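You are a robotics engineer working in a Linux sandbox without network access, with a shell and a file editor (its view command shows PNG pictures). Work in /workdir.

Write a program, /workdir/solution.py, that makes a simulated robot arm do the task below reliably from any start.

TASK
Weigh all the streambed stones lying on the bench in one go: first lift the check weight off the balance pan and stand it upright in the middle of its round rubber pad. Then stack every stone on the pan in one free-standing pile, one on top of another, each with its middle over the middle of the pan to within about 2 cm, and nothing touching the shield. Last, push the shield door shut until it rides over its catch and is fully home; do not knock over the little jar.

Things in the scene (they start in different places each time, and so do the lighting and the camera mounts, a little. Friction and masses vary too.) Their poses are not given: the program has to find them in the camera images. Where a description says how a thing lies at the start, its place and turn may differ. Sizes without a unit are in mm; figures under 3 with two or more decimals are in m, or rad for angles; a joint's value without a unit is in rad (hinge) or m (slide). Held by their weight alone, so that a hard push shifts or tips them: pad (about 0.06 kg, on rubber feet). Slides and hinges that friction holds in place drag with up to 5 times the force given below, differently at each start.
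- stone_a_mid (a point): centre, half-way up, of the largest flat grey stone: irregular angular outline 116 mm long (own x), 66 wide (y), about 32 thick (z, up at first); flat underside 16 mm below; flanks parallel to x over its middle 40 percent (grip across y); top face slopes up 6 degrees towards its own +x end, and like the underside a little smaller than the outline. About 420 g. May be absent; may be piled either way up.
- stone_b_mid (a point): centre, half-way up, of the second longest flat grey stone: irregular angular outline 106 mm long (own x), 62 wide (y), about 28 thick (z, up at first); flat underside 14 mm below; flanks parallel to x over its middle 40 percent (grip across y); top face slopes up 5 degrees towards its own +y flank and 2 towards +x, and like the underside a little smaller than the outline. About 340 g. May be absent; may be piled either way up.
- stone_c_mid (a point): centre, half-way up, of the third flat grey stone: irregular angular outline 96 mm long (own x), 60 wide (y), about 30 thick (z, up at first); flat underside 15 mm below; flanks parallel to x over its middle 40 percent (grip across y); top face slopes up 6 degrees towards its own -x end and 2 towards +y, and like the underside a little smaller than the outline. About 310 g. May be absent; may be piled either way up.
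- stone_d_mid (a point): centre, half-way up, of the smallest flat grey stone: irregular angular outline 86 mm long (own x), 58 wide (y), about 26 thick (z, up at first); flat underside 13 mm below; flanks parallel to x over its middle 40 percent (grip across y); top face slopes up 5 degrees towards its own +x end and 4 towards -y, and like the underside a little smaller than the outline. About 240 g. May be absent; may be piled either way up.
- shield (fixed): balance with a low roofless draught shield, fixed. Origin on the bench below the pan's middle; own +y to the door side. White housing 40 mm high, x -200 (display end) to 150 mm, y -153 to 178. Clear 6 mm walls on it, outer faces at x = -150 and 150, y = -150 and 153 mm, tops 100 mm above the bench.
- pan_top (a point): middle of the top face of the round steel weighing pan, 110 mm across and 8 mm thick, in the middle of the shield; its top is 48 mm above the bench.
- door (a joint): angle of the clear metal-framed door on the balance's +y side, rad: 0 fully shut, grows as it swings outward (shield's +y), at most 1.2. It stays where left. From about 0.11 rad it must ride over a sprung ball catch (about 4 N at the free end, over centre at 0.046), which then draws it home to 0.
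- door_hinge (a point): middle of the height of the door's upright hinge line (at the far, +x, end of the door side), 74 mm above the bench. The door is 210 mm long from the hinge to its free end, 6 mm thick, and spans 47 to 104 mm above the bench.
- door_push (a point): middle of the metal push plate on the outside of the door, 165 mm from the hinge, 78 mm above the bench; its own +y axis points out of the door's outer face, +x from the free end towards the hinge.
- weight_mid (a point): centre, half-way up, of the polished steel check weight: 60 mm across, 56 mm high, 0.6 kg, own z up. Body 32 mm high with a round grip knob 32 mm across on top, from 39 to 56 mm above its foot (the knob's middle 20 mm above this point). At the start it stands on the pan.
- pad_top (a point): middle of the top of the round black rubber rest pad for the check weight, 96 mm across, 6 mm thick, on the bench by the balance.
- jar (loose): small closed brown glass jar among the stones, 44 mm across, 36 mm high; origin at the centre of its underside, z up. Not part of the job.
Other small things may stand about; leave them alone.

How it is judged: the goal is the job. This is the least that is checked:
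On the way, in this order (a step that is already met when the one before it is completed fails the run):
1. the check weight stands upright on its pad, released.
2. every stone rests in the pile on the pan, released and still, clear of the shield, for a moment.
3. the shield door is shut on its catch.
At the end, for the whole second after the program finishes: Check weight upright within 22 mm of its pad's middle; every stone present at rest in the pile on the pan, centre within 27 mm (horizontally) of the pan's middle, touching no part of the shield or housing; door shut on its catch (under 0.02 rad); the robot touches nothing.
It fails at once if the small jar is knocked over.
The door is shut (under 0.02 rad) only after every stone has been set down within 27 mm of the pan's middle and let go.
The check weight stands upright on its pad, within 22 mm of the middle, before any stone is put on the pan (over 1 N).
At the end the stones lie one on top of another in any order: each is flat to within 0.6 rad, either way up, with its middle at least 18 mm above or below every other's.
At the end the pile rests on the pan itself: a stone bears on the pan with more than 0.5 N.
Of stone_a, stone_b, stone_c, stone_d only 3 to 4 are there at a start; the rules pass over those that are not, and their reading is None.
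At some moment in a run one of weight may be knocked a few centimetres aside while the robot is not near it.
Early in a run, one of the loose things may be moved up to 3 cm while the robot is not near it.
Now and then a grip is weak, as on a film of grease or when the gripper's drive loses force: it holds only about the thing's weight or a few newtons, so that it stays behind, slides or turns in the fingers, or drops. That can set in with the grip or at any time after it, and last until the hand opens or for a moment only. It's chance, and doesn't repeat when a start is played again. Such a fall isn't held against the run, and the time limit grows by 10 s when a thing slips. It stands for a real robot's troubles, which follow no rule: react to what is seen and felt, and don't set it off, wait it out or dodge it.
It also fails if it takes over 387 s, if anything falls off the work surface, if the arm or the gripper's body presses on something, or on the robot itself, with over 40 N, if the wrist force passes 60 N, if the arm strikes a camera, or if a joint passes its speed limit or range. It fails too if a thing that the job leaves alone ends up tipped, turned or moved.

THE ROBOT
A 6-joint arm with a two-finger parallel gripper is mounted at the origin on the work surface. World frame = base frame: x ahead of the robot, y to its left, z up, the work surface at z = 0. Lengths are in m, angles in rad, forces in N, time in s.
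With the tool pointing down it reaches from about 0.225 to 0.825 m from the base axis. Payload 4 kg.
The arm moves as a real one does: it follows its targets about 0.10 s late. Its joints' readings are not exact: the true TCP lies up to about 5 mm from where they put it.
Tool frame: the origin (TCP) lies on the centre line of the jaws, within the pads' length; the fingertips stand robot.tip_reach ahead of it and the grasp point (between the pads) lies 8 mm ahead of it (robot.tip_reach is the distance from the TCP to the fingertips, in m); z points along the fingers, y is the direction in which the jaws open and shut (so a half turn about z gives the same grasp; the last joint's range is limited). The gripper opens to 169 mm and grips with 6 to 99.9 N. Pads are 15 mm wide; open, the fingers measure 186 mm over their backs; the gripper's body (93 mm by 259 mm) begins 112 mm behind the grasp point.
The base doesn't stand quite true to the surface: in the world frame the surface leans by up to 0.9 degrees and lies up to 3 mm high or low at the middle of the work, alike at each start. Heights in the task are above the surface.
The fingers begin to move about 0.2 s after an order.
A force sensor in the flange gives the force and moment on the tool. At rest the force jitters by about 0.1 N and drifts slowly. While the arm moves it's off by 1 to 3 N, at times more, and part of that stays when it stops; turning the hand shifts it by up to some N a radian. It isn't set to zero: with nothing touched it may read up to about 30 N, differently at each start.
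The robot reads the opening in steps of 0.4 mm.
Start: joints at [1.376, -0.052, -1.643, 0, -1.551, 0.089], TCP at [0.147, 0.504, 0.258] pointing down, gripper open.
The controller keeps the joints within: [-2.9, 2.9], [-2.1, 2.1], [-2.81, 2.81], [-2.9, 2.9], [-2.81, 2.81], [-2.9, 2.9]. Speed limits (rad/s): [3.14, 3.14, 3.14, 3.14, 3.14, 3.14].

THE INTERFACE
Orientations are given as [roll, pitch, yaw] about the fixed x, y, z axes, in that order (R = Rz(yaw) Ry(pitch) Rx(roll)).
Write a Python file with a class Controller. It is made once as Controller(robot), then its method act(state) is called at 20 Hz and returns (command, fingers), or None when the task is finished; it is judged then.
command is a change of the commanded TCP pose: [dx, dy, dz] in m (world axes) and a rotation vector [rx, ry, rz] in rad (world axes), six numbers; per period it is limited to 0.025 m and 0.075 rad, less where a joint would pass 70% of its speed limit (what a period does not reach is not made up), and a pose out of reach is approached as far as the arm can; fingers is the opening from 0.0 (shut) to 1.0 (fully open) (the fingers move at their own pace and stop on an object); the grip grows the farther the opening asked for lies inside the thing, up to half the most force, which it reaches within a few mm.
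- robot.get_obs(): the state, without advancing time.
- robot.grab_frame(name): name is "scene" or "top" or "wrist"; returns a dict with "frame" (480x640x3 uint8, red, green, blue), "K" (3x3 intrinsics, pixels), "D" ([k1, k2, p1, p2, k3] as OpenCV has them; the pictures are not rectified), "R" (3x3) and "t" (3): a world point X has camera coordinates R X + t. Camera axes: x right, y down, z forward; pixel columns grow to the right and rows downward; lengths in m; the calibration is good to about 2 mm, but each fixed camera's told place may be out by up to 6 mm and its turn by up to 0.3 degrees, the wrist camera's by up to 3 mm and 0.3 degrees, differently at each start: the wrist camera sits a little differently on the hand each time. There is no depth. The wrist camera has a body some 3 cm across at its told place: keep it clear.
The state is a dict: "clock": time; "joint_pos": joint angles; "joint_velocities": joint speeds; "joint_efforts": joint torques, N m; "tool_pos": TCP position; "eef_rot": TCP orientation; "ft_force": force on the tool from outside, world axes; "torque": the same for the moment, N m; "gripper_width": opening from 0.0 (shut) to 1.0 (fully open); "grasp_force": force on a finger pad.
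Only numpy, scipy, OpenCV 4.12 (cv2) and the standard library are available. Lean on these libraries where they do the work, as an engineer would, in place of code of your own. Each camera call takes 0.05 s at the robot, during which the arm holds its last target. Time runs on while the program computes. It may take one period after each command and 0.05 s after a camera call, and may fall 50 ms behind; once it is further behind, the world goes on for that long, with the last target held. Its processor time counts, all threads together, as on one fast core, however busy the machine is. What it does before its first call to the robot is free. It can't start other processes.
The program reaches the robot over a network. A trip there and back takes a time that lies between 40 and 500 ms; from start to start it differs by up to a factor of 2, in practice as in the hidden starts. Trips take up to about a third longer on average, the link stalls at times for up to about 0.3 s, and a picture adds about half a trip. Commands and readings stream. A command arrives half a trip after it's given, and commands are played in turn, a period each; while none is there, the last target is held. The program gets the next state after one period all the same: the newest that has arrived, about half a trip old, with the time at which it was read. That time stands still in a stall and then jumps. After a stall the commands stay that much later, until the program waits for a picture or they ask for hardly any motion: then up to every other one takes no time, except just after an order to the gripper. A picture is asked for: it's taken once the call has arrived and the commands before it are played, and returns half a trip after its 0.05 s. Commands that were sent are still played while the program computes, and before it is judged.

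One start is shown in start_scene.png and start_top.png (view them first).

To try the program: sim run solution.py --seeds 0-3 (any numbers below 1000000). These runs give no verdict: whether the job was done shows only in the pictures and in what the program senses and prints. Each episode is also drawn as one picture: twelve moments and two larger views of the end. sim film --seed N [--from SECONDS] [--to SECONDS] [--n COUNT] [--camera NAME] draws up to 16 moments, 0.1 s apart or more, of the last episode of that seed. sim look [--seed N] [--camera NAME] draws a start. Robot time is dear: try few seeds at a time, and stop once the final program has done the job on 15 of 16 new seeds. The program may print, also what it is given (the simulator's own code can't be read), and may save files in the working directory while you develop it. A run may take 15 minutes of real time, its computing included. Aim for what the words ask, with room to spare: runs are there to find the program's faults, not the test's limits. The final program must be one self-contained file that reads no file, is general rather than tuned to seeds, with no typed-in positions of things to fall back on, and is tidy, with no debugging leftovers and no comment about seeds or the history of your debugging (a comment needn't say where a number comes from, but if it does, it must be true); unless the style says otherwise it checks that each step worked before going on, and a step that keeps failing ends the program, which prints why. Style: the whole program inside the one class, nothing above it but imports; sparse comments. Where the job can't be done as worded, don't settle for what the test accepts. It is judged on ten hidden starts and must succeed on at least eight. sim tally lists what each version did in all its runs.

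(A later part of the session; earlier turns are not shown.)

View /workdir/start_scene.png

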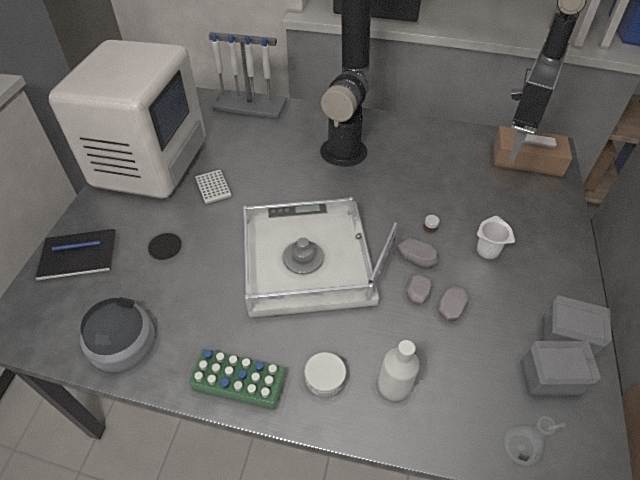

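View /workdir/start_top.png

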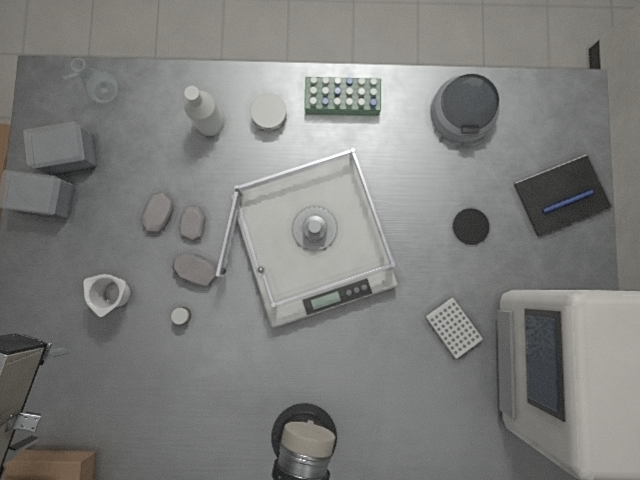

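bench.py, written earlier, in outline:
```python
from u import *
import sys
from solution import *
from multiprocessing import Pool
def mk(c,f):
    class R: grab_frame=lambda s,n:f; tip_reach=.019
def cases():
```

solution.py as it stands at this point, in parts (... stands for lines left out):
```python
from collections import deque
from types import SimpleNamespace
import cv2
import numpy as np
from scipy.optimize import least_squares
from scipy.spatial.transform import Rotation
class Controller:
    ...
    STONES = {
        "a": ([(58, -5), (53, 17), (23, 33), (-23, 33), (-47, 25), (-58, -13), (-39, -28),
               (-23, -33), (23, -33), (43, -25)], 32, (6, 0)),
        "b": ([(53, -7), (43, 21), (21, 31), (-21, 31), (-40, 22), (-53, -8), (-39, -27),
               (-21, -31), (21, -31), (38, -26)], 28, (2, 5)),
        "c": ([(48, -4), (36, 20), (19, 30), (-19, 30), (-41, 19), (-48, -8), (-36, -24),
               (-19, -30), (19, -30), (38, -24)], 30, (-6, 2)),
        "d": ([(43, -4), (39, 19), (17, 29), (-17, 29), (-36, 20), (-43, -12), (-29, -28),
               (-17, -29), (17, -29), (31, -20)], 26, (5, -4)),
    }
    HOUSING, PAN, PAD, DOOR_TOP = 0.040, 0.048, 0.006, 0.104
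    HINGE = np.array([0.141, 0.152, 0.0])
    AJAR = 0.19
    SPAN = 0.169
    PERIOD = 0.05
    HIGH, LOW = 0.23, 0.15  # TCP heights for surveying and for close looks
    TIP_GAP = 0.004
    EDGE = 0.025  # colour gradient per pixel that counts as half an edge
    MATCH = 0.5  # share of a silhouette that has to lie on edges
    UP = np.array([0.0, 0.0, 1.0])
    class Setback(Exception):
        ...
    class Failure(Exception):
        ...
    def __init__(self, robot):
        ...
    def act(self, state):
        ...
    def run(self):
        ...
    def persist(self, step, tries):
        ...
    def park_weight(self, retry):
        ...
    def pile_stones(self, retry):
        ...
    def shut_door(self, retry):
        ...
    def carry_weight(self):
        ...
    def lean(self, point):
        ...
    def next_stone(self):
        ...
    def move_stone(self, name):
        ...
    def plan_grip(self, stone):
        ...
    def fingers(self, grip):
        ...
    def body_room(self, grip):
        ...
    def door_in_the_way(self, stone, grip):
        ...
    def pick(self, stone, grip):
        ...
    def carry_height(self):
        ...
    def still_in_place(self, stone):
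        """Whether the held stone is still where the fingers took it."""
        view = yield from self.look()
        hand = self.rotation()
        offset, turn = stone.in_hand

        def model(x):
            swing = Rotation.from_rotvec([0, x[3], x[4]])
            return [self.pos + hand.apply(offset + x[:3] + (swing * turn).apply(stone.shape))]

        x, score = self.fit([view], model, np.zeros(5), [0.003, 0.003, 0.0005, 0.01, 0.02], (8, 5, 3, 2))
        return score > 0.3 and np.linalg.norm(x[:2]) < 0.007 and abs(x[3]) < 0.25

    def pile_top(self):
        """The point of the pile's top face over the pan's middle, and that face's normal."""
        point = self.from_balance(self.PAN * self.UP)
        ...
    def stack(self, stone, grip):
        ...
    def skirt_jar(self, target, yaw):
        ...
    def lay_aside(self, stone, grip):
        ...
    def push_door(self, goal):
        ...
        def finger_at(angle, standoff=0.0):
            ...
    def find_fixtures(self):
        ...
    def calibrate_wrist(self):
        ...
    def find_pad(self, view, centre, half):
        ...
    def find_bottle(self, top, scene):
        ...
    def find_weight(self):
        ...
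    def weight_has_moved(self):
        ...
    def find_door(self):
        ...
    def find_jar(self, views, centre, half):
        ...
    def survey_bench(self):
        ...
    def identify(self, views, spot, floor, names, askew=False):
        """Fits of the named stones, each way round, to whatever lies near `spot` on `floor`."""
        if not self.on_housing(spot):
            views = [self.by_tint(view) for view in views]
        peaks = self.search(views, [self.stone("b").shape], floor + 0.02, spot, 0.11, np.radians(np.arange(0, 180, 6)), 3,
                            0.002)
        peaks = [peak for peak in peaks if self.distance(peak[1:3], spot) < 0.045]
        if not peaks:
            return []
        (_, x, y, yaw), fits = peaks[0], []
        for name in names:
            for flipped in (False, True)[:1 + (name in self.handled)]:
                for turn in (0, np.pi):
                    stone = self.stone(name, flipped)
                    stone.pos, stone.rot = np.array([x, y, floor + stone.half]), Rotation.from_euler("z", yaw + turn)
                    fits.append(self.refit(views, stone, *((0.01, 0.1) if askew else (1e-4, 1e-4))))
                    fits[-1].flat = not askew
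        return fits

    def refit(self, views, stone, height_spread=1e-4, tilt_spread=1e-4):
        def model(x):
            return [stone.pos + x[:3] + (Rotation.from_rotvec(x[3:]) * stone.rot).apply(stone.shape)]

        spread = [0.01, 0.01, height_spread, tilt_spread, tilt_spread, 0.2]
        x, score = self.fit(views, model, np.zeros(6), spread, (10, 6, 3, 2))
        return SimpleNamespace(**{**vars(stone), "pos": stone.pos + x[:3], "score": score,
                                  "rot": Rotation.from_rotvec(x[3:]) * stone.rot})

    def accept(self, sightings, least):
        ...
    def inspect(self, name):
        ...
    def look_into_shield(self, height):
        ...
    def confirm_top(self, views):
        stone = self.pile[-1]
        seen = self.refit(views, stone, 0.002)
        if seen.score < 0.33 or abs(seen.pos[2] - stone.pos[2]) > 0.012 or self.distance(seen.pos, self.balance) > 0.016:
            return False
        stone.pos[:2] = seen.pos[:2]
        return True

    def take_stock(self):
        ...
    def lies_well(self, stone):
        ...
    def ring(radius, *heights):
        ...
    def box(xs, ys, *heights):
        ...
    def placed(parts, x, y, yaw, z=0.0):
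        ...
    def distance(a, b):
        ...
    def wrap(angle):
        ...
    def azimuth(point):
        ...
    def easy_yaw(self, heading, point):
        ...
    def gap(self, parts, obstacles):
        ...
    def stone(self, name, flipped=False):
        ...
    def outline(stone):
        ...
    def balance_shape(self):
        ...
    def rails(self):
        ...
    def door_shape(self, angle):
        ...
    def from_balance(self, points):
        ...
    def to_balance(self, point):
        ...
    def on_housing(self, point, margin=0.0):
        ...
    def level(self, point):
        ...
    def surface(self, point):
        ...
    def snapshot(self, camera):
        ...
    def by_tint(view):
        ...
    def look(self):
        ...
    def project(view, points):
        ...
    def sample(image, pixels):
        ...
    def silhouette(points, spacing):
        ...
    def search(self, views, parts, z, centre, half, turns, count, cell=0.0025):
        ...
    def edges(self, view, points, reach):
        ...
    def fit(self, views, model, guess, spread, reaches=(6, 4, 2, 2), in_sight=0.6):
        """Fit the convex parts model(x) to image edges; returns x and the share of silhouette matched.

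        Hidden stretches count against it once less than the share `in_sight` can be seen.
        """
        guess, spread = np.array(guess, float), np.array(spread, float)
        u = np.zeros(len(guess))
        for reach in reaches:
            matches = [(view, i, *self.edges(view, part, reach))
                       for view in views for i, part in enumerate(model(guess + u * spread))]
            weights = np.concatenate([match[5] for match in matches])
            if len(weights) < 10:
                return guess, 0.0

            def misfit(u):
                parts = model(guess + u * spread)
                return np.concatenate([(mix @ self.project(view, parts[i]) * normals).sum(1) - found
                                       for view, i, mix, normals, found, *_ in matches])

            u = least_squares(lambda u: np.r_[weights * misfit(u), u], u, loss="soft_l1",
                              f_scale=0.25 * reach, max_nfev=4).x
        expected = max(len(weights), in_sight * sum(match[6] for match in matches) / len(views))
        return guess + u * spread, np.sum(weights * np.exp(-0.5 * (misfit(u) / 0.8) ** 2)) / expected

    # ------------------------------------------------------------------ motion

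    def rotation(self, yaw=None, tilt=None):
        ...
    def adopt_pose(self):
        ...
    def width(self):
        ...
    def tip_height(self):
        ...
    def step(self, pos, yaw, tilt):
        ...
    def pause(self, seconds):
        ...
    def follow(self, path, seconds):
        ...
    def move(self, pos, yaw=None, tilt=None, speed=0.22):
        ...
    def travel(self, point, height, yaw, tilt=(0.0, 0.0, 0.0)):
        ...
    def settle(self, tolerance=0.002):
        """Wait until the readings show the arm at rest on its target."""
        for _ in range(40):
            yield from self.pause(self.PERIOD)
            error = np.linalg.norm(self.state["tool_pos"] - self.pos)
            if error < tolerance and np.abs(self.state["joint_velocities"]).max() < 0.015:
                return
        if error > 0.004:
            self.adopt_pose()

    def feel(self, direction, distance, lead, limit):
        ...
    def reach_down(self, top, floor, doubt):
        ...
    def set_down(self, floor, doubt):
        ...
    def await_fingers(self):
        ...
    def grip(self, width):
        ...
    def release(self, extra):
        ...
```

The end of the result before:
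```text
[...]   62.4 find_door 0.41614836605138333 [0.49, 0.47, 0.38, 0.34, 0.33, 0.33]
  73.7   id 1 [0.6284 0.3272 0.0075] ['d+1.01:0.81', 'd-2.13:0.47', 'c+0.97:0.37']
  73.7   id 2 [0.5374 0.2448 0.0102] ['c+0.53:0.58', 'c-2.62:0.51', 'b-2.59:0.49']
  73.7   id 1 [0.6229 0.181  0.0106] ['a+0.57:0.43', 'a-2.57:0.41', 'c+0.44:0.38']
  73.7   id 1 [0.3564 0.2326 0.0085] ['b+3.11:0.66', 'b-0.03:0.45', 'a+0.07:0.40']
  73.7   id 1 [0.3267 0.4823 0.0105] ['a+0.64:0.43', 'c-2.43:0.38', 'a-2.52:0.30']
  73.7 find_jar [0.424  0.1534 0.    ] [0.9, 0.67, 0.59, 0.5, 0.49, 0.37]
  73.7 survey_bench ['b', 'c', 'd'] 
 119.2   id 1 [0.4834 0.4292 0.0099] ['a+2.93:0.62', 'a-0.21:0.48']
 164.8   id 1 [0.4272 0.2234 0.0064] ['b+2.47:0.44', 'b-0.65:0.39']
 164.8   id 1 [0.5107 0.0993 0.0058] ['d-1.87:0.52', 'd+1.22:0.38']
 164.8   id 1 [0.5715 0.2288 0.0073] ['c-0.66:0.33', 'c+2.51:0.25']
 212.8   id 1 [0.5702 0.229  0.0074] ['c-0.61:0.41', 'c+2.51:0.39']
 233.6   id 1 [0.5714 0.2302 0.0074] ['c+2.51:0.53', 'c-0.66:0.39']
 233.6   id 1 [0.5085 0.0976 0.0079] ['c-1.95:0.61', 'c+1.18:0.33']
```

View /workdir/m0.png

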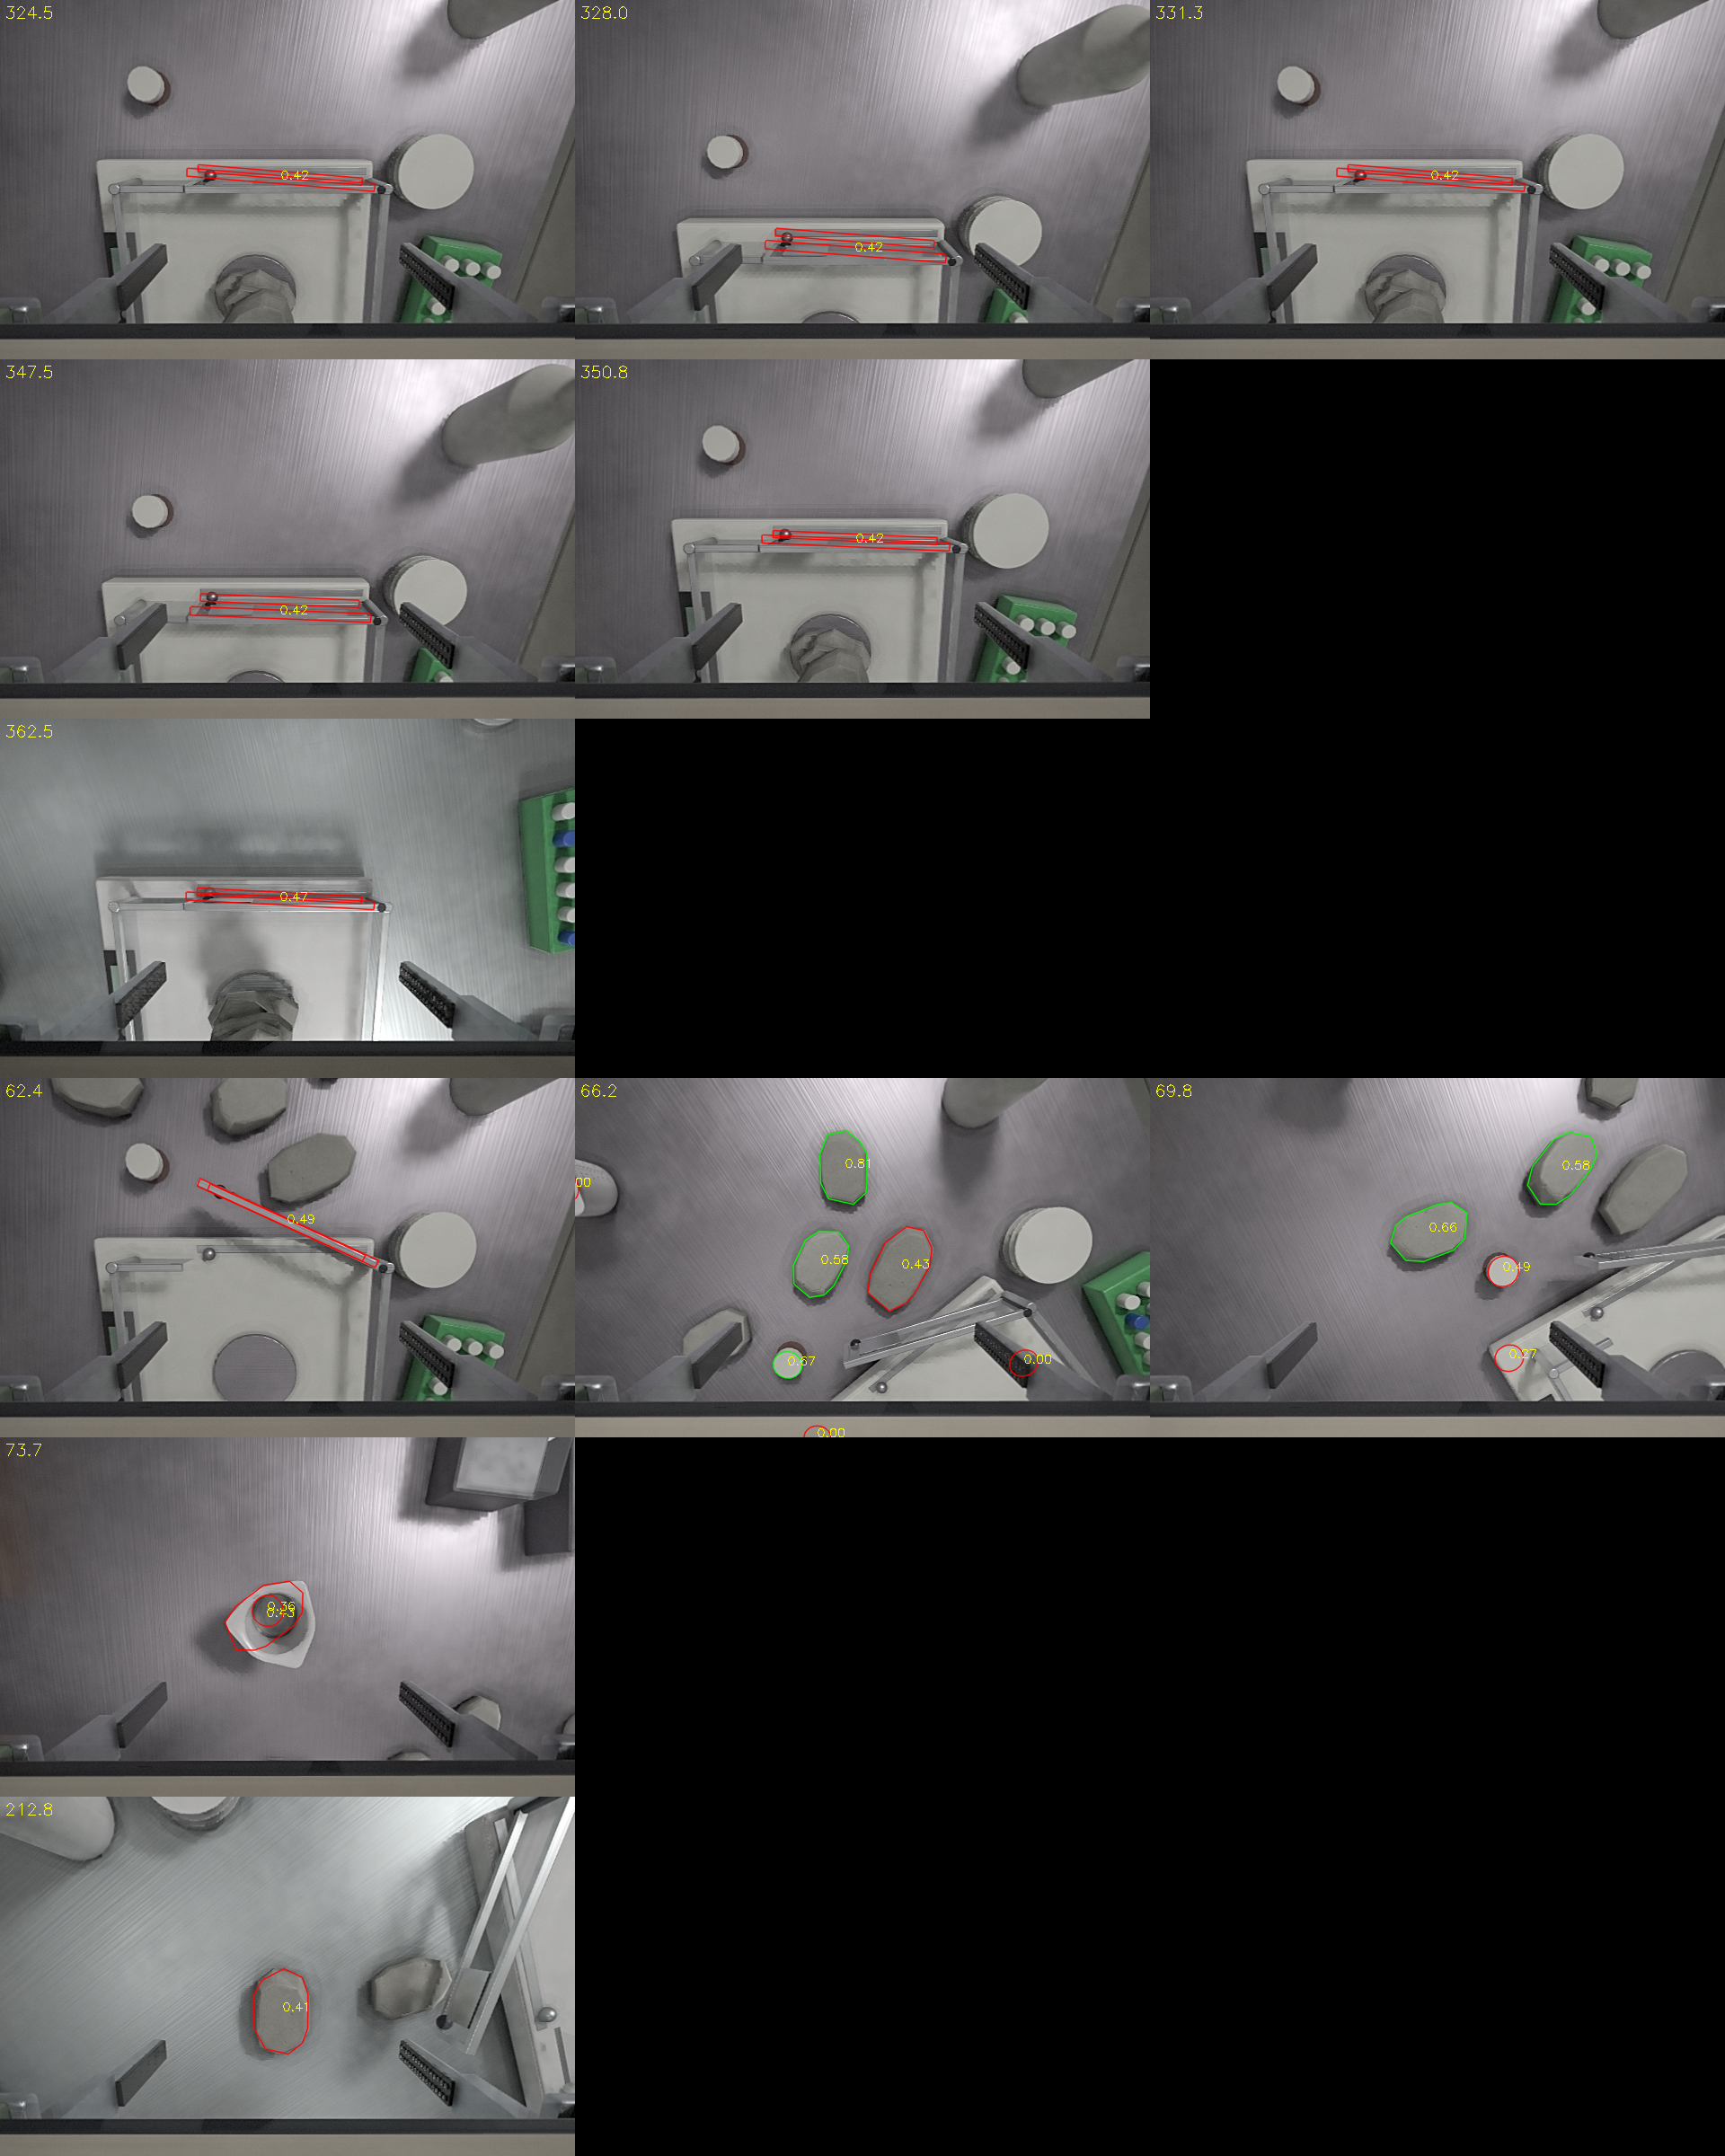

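```bash
cd /workdir; cp data/s{3,12,28}.pkl lab/ -n; for s in 0 1 3 12 27 28 31; do cp data/s$s.pkl lab/d$s.pkl; done; cat > door.py <<'E'
from bench import *
import re
T=[]
for s in (0,1,3,12,28,31):
    d=pickle.load(open(f'lab/d{s}.pkl','rb')); c=Controller(None)
    l=[l for l in d['out'] if 'find_fixtures (' in l][0]; b=np.array(re.search(r'\[(.*?)\]',l)[1].split(),float)
    z=np.mean([x[3] for w,q,x,_,_ in d['fits'] if w=='calibrate_wrist' and len(x)==4])
    idx=[j for w,q,x,vs,_ in d['fits'] if w=='find_door' for j,_ in vs][-2:]
    for j in idx:
        f=dict(d['shots'][j]); c.pos,c.yaw,c.tilt=f['pos'],f['yaw'],f['tilt']; f['t']=f['t']-f['R']@c.rotation().apply(f['shift']['wrist'])
        U,V=np.meshgrid(np.arange(-.17,.17,.0004),np.arange(.2,.12,-.0004))
        P=c.placed([np.dstack([U,V,0*U+.104])],*b,z)[0]; m=proj(f,P).astype('f4')
        im=cv2.remap(f['frame'],m[...,0],m[...,1],cv2.INTER_CUBIC)[...,::-1].copy()
        for x in (-.069,.141,-.147,.05): cv2.circle(im,(int((x+.17)/.0004),int((.2-.152)/.0004)),2,(0,0,255),-1)
        T.append(im)
cv2.imwrite('m0.png',np.vstack([np.hstack(T[i:i+2]) for i in range(0,12,2)]))
E
python3 door.py
```

View /workdir/m0.png

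```text
Traceback (most recent call last):
  File "/workdir/door.py", line 6, in <module>
    l=[l for l in d['out'] if 'find_fixtures (' in l][0]; b=np.array(re.search(r'\[(.*?)\]',l)[1].split(),float)
                                                            ~~~~~~~~^^^^^^^^^^^^^^^^^^^^^^^^^^^^^^^^^^^^^^^^^^^^
ValueError: could not convert string to float: '0.5095,'
```

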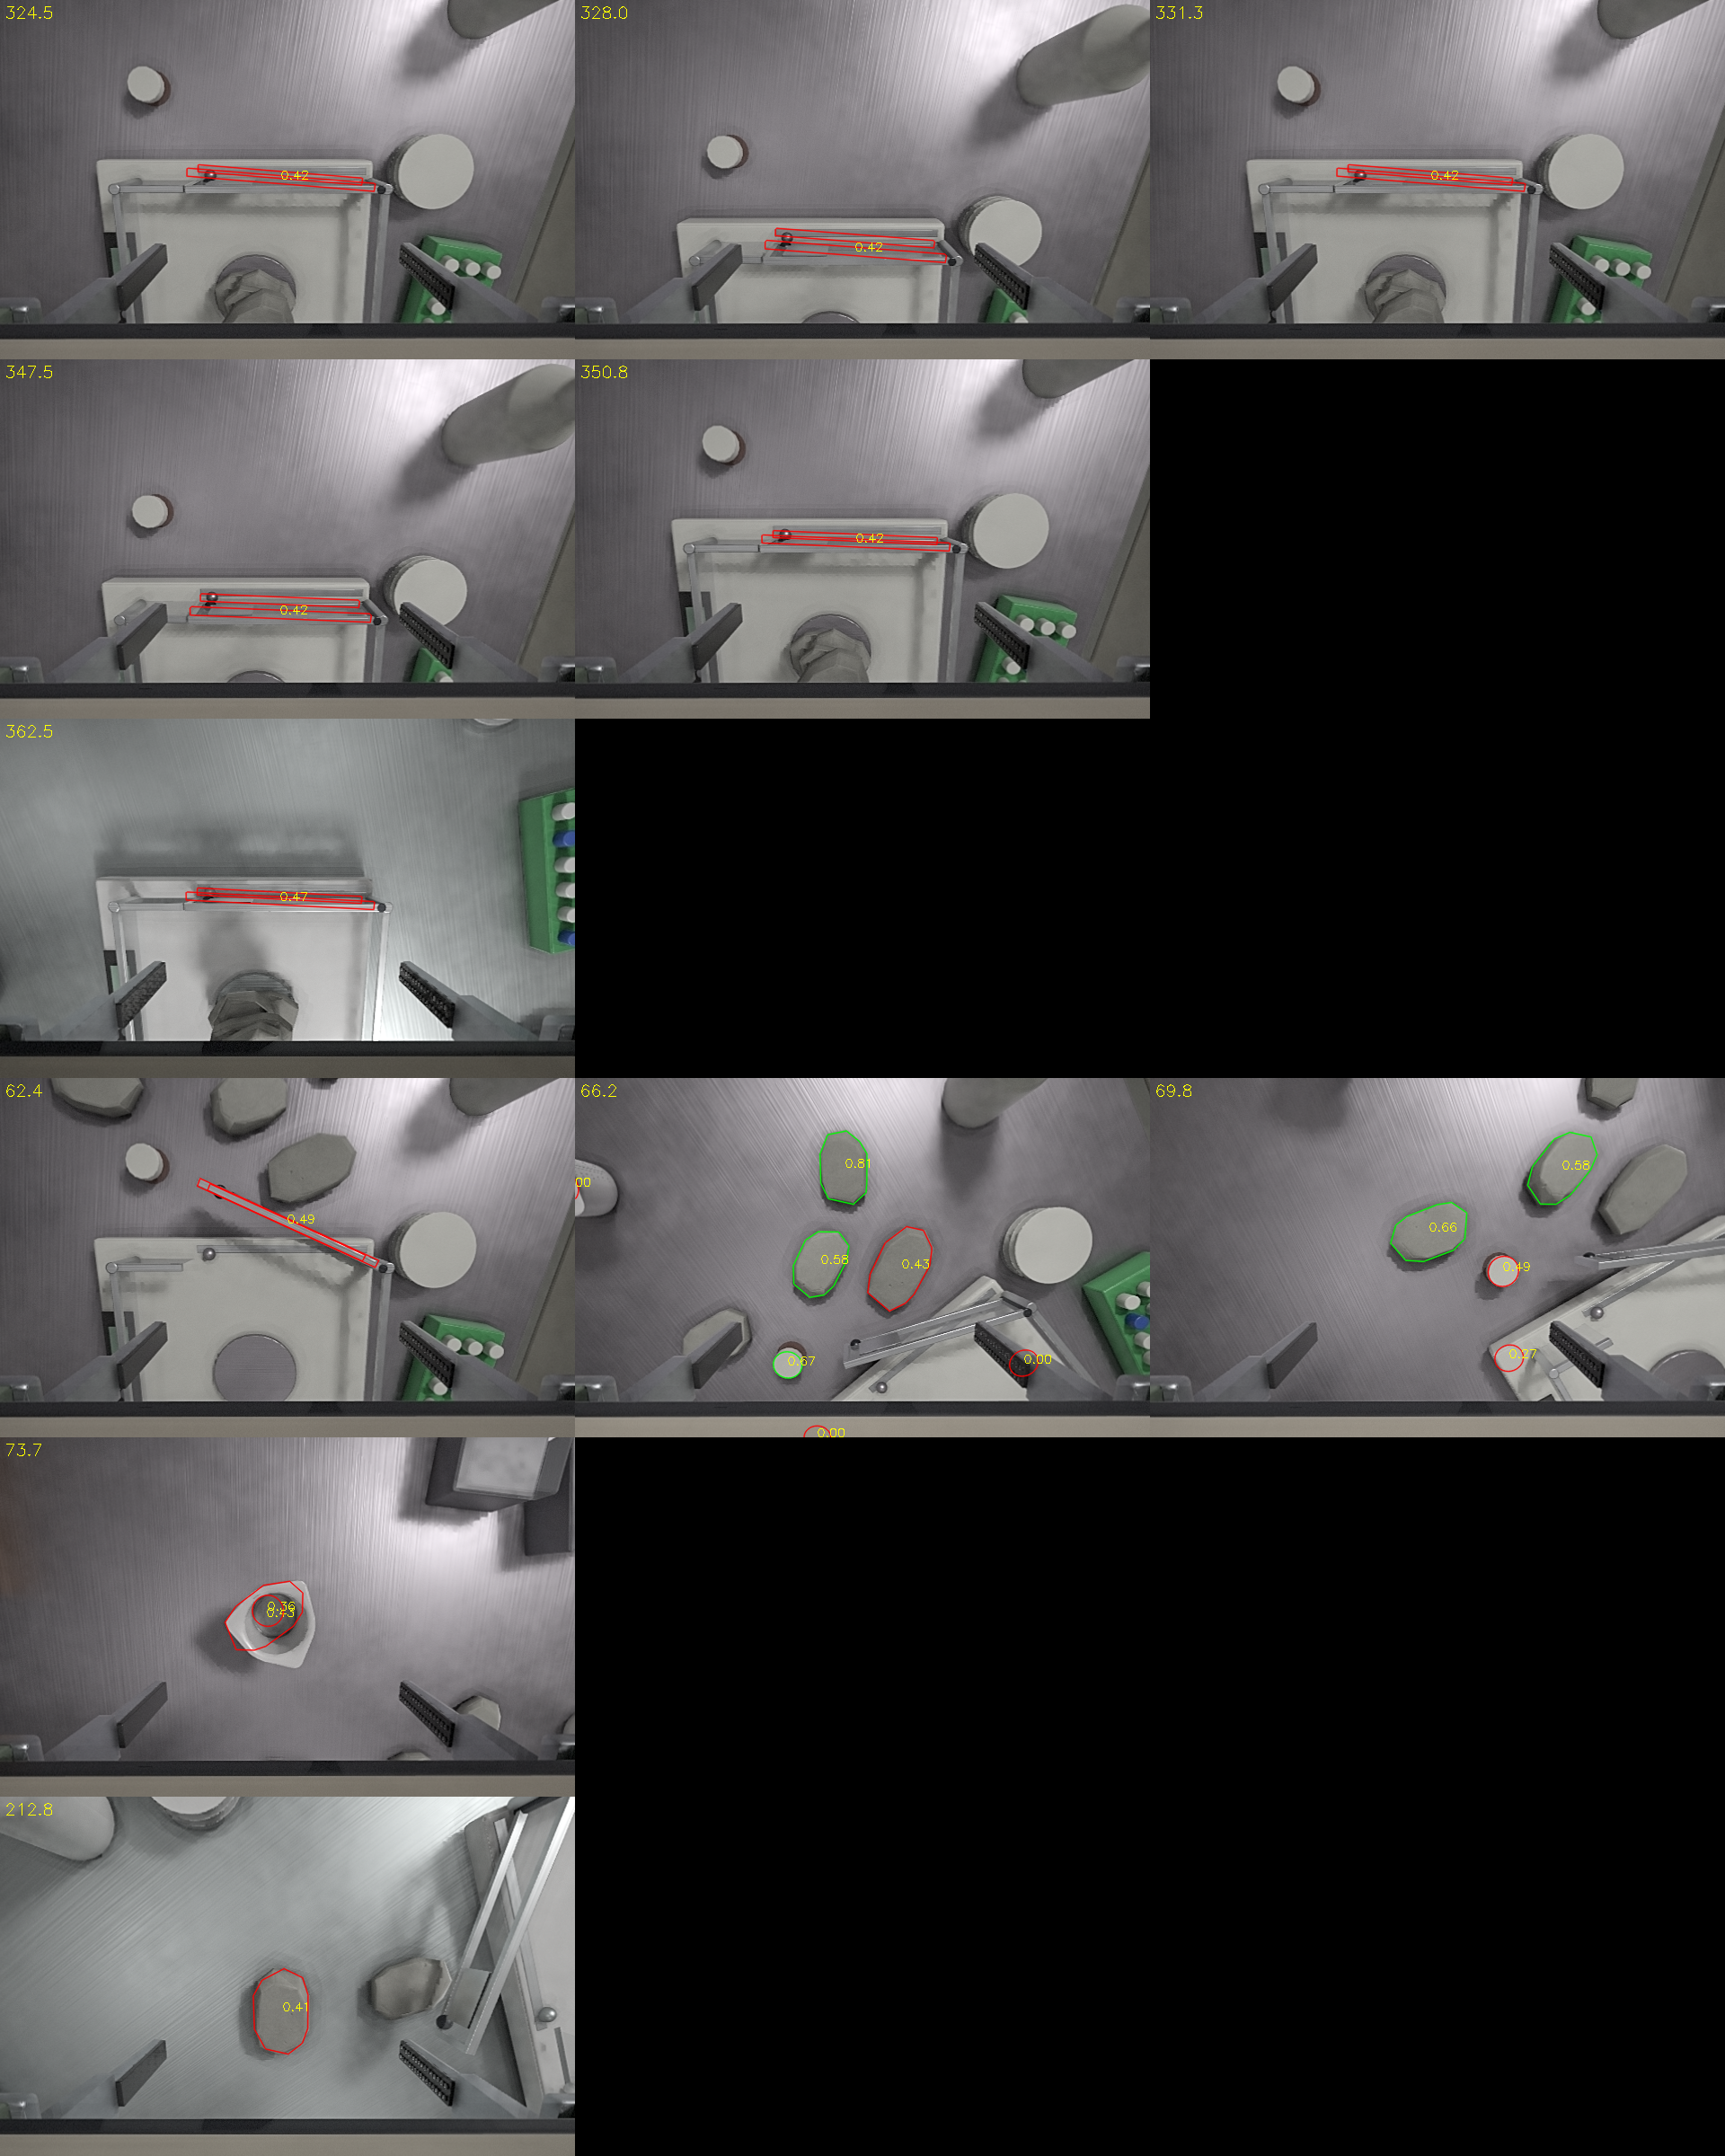

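```bash
cd /workdir; sed -i "s/\[1\].split(),float/[1].split(','),float/" door.py; python3 door.py
```

View /workdir/m0.png

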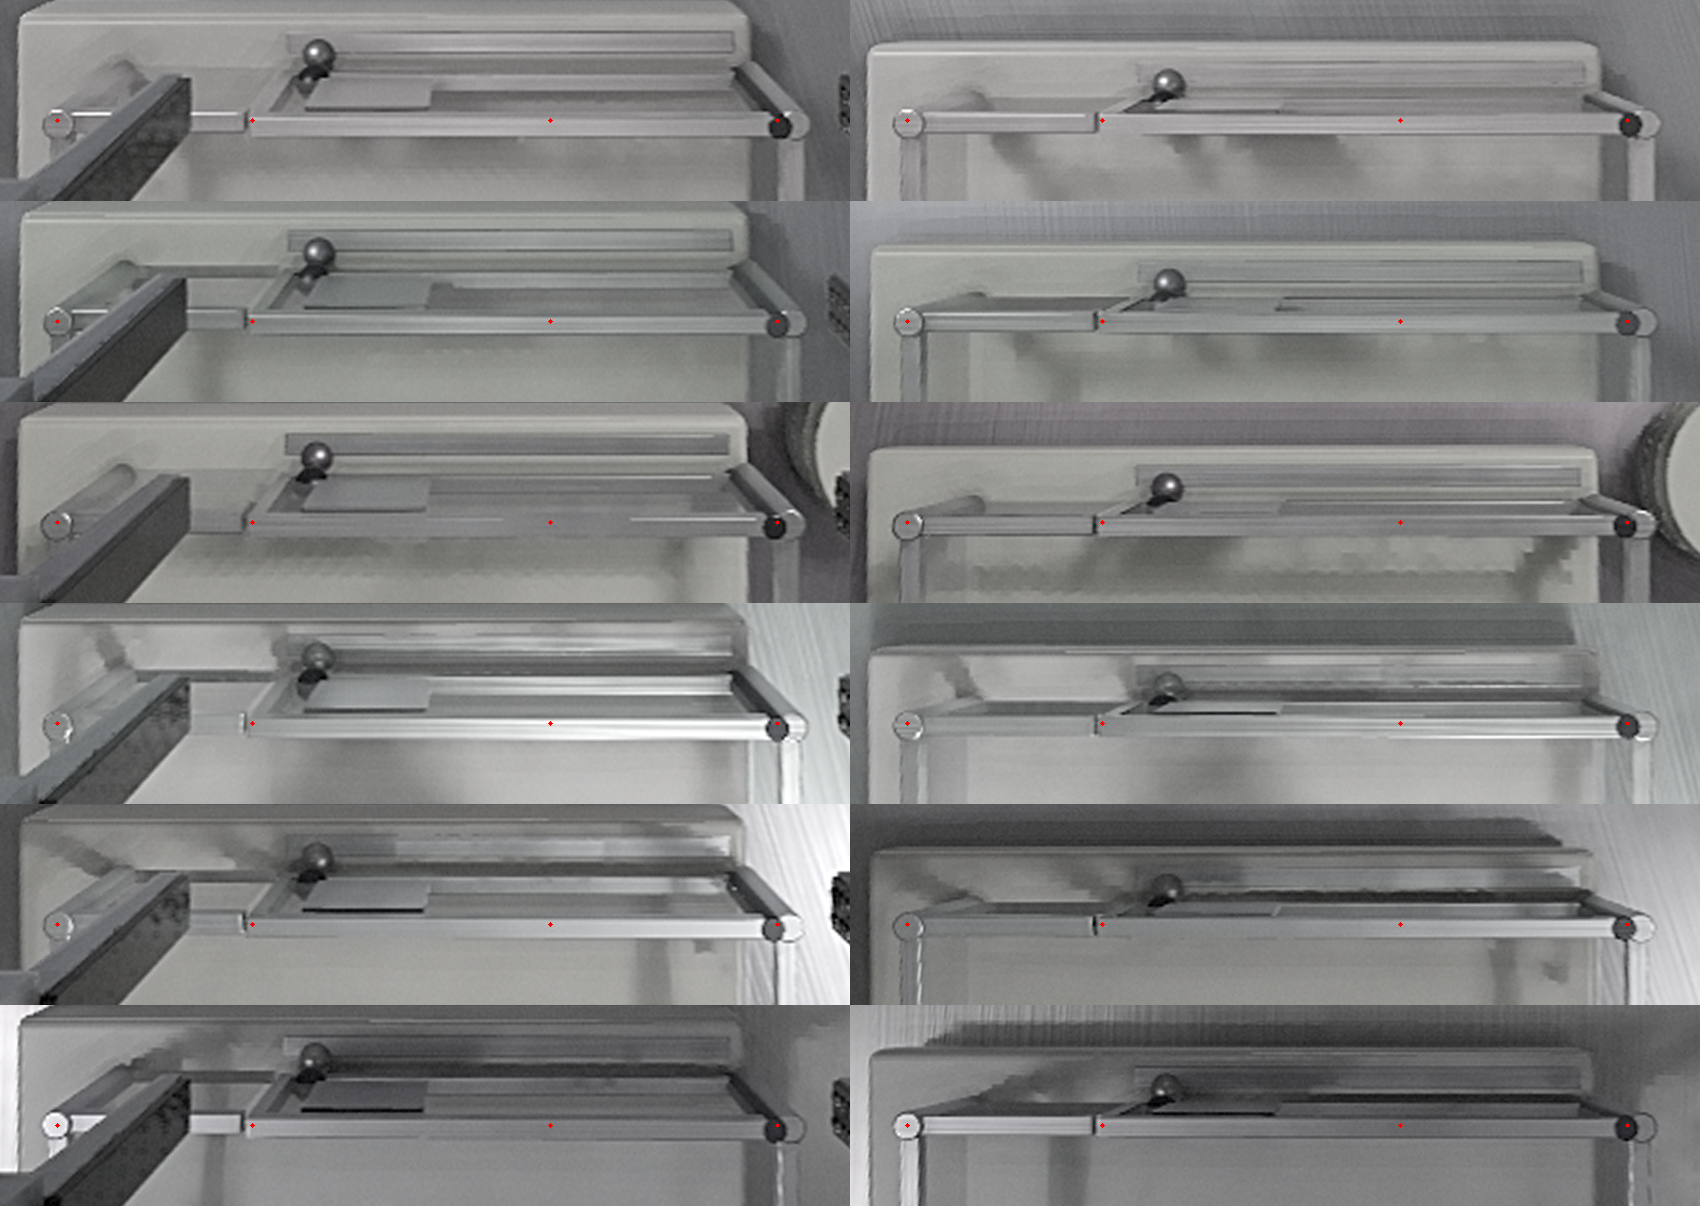

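```bash
cd /workdir; python3 - <<'E'
import re
s=open('/workdir/solution.py').read()
def R(a,b):
    global s
    assert s.count(a)==1,(s.count(a),a); s=s.replace(a,b)
R("[0.141, 0.152, 0.0]","[0.141, 0.150, 0.0]")
R("""loss="soft_l1",
                              f_scale""","""bounds=(-3, 3), loss="soft_l1",
                              f_scale""")
R("(misfit(u) / 0.8) ** 2","misfit(u) ** 2")
R("((0.01, 0.1) if askew else (1e-4, 1e-4))","((0.012, 0.25) if askew else (0.0012, 1e-4))")
R("height_spread=1e-4, tilt_spread=1e-4","height_spread, tilt_spread")
R("self.refit(views, stone, 0.002)","self.refit(views, stone, 0.005, 1e-4)")
R("[0.003, 0.003, 0.0005, 0.01, 0.02]","[0.004, 0.003, 0.002, 0.1, 0.03]")
R("        if error > 0.004:\n","        if error > 0.0015:\n")
open('/workdir/solution.py','w').write(s)
E
cat > door2.py <<'E'
from bench import *
import re
def scan(c,views,mode):
    A=np.arange(-.012,1.2,.004); r=np.linspace(.06,.204,48)
    def pts(y,z):
        return c.from_balance(np.dstack([c.HINGE[0]-np.outer(np.cos(A),r)+y*np.sin(A)[:,None],c.HINGE[1]+np.outer(np.sin(A),r)+y*np.cos(A)[:,None],np.full((len(A),48),z)]))
    S=0
    for v in views:
        for z in mode:
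            for y in (-.004,.004):
                a,b=[c.sample(v.colour,c.project(v,pts(y+d,z))) for d in (-.0012,.0012)]
                n=np.linalg.norm((a-b).reshape(len(A),4,12,3).mean(2),axis=2); S=S+(n/(n+.08)).mean(1)/len(views)/len(mode)/2
    k=S.argmax(); return round(float(A[k]),3),round(float(S[k]),2),round(float(S[abs(A-A[k])>.022].max()),2),round(float(S[abs(A-A[k])>.07].max()),2)
for s in (0,1,3,12,27,28,31):
    d=pickle.load(open(f'lab/d{s}.pkl','rb')); c=Controller(None)
    l=[l for l in d['out'] if 'find_fixtures (' in l][0]; c.balance=np.array(re.search(r'\[(.*?)\]',l)[1].split(','),float)
    z=np.mean([x[3] for w,q,x,_,_ in d['fits'] if w=='calibrate_wrist' and len(x)==4]); c.bench_points=[[0,0,z,1]]
    for idx in sorted({tuple(j for j,_ in vs) for w,q,x,vs,_ in d['fits'] if w=='find_door'})[:4]:
        V=[mk(c,d['shots'][j]) for j in idx]
        F=sorted([c.fit(V,c.door_shape,[a],[.01],(2,2)) for a in np.arange(0,1.2,.02)],key=lambda a:-a[1])
        print(s,round(F[0][0][0],3),round(F[0][1],2),round(max(q for x,q in F if abs(x[0]-F[0][0][0])>.022),2),scan(c,V,[.102]),scan(c,V,[.102,.052]))
E
OMP_NUM_THREADS=1 python3 door2.py;OMP_NUM_THREADS=1 python3 bench.py "[(1,6,1)]"
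```

```text
0 0.589 0.61 0.37 (0.588, 0.78, 0.42, 0.4) (0.588, 0.64, 0.46, 0.42)
0 -0.002 0.61 0.43 (0.0, 0.69, 0.5, 0.5) (-0.004, 0.65, 0.48, 0.48)
1 0.635 0.53 0.34 (0.628, 0.72, 0.41, 0.36) (0.632, 0.58, 0.42, 0.37)
1 0.009 0.61 0.48 (0.004, 0.68, 0.48, 0.47) (0.004, 0.62, 0.47, 0.47)
3 0.429 0.69 0.43 (0.428, 0.76, 0.5, 0.5) (0.432, 0.7, 0.52, 0.52)
3 0.218 0.62 0.46 (0.22, 0.74, 0.5, 0.49) (0.22, 0.59, 0.51, 0.5)
3 -0.001 0.65 0.46 (0.0, 0.61, 0.48, 0.48) (0.004, 0.54, 0.48, 0.48)
3 -0.0 0.66 0.46 (0.004, 0.6, 0.48, 0.48) (0.004, 0.54, 0.48, 0.48)
12 0.615 0.59 0.44 (0.612, 0.76, 0.5, 0.48) (0.616, 0.63, 0.48, 0.45)
12 0.616 0.59 0.39 (0.612, 0.76, 0.5, 0.47) (0.616, 0.63, 0.47, 0.43)
12 0.22 0.65 0.47 (0.22, 0.71, 0.53, 0.51) (0.22, 0.59, 0.5, 0.45)
12 -0.001 0.63 0.51 (-0.004, 0.68, 0.61, 0.61) (0.0, 0.67, 0.61, 0.61)
27 0.682 0.59 0.4 (0.684, 0.79, 0.48, 0.48) (0.676, 0.6, 0.51, 0.51)
27 0.682 0.58 0.41 (0.684, 0.79, 0.49, 0.49) (0.676, 0.6, 0.51, 0.51)
27 0.682 0.59 0.42 (0.684, 0.79, 0.5, 0.5) (0.676, 0.61, 0.51, 0.51)
27 0.216 0.62 0.43 (0.216, 0.74, 0.53, 0.53) (0.216, 0.61, 0.51, 0.49)
28 0.418 0.77 0.38 (0.416, 0.81, 0.5, 0.49) (0.42, 0.76, 0.52, 0.52)
28 0.002 0.62 0.46 (0.0, 0.69, 0.61, 0.61) (0.004, 0.7, 0.62, 0.6)
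31 0.635 0.58 0.4 (0.636, 0.71, 0.41, 0.39) (0.632, 0.56, 0.44, 0.42)
31 0.004 0.66 0.5 (-0.004, 0.66, 0.53, 0.53) (0.004, 0.65, 0.55, 0.53)
15 22.0 a 0.71 0.64
15 23.6 a 0.58 0.63
27 22.6 a 0.73 0.63
multiprocessing.pool.RemoteTraceback: 
"""
Traceback (most recent call last):
  File "/workdir/bench.py", line 28, in run
    if n is None: fal.append(max(t.score for t in r)); continue
                             ~~~^^^^^^^^^^^^^^^^^^^^
ValueError: max() iterable argument is empty
"""

The above exception was the direct cause of the following exception:

Traceback (most recent call last):
  File "/workdir/bench.py", line 37, in <module>
    for r in Pool(4).map(run,eval(sys.argv[1])): print(r)
             ~~~~~~~~~~~^^^^^^^^^^^^^^^^^^^^^^^
ValueError: max() iterable argument is empty
```

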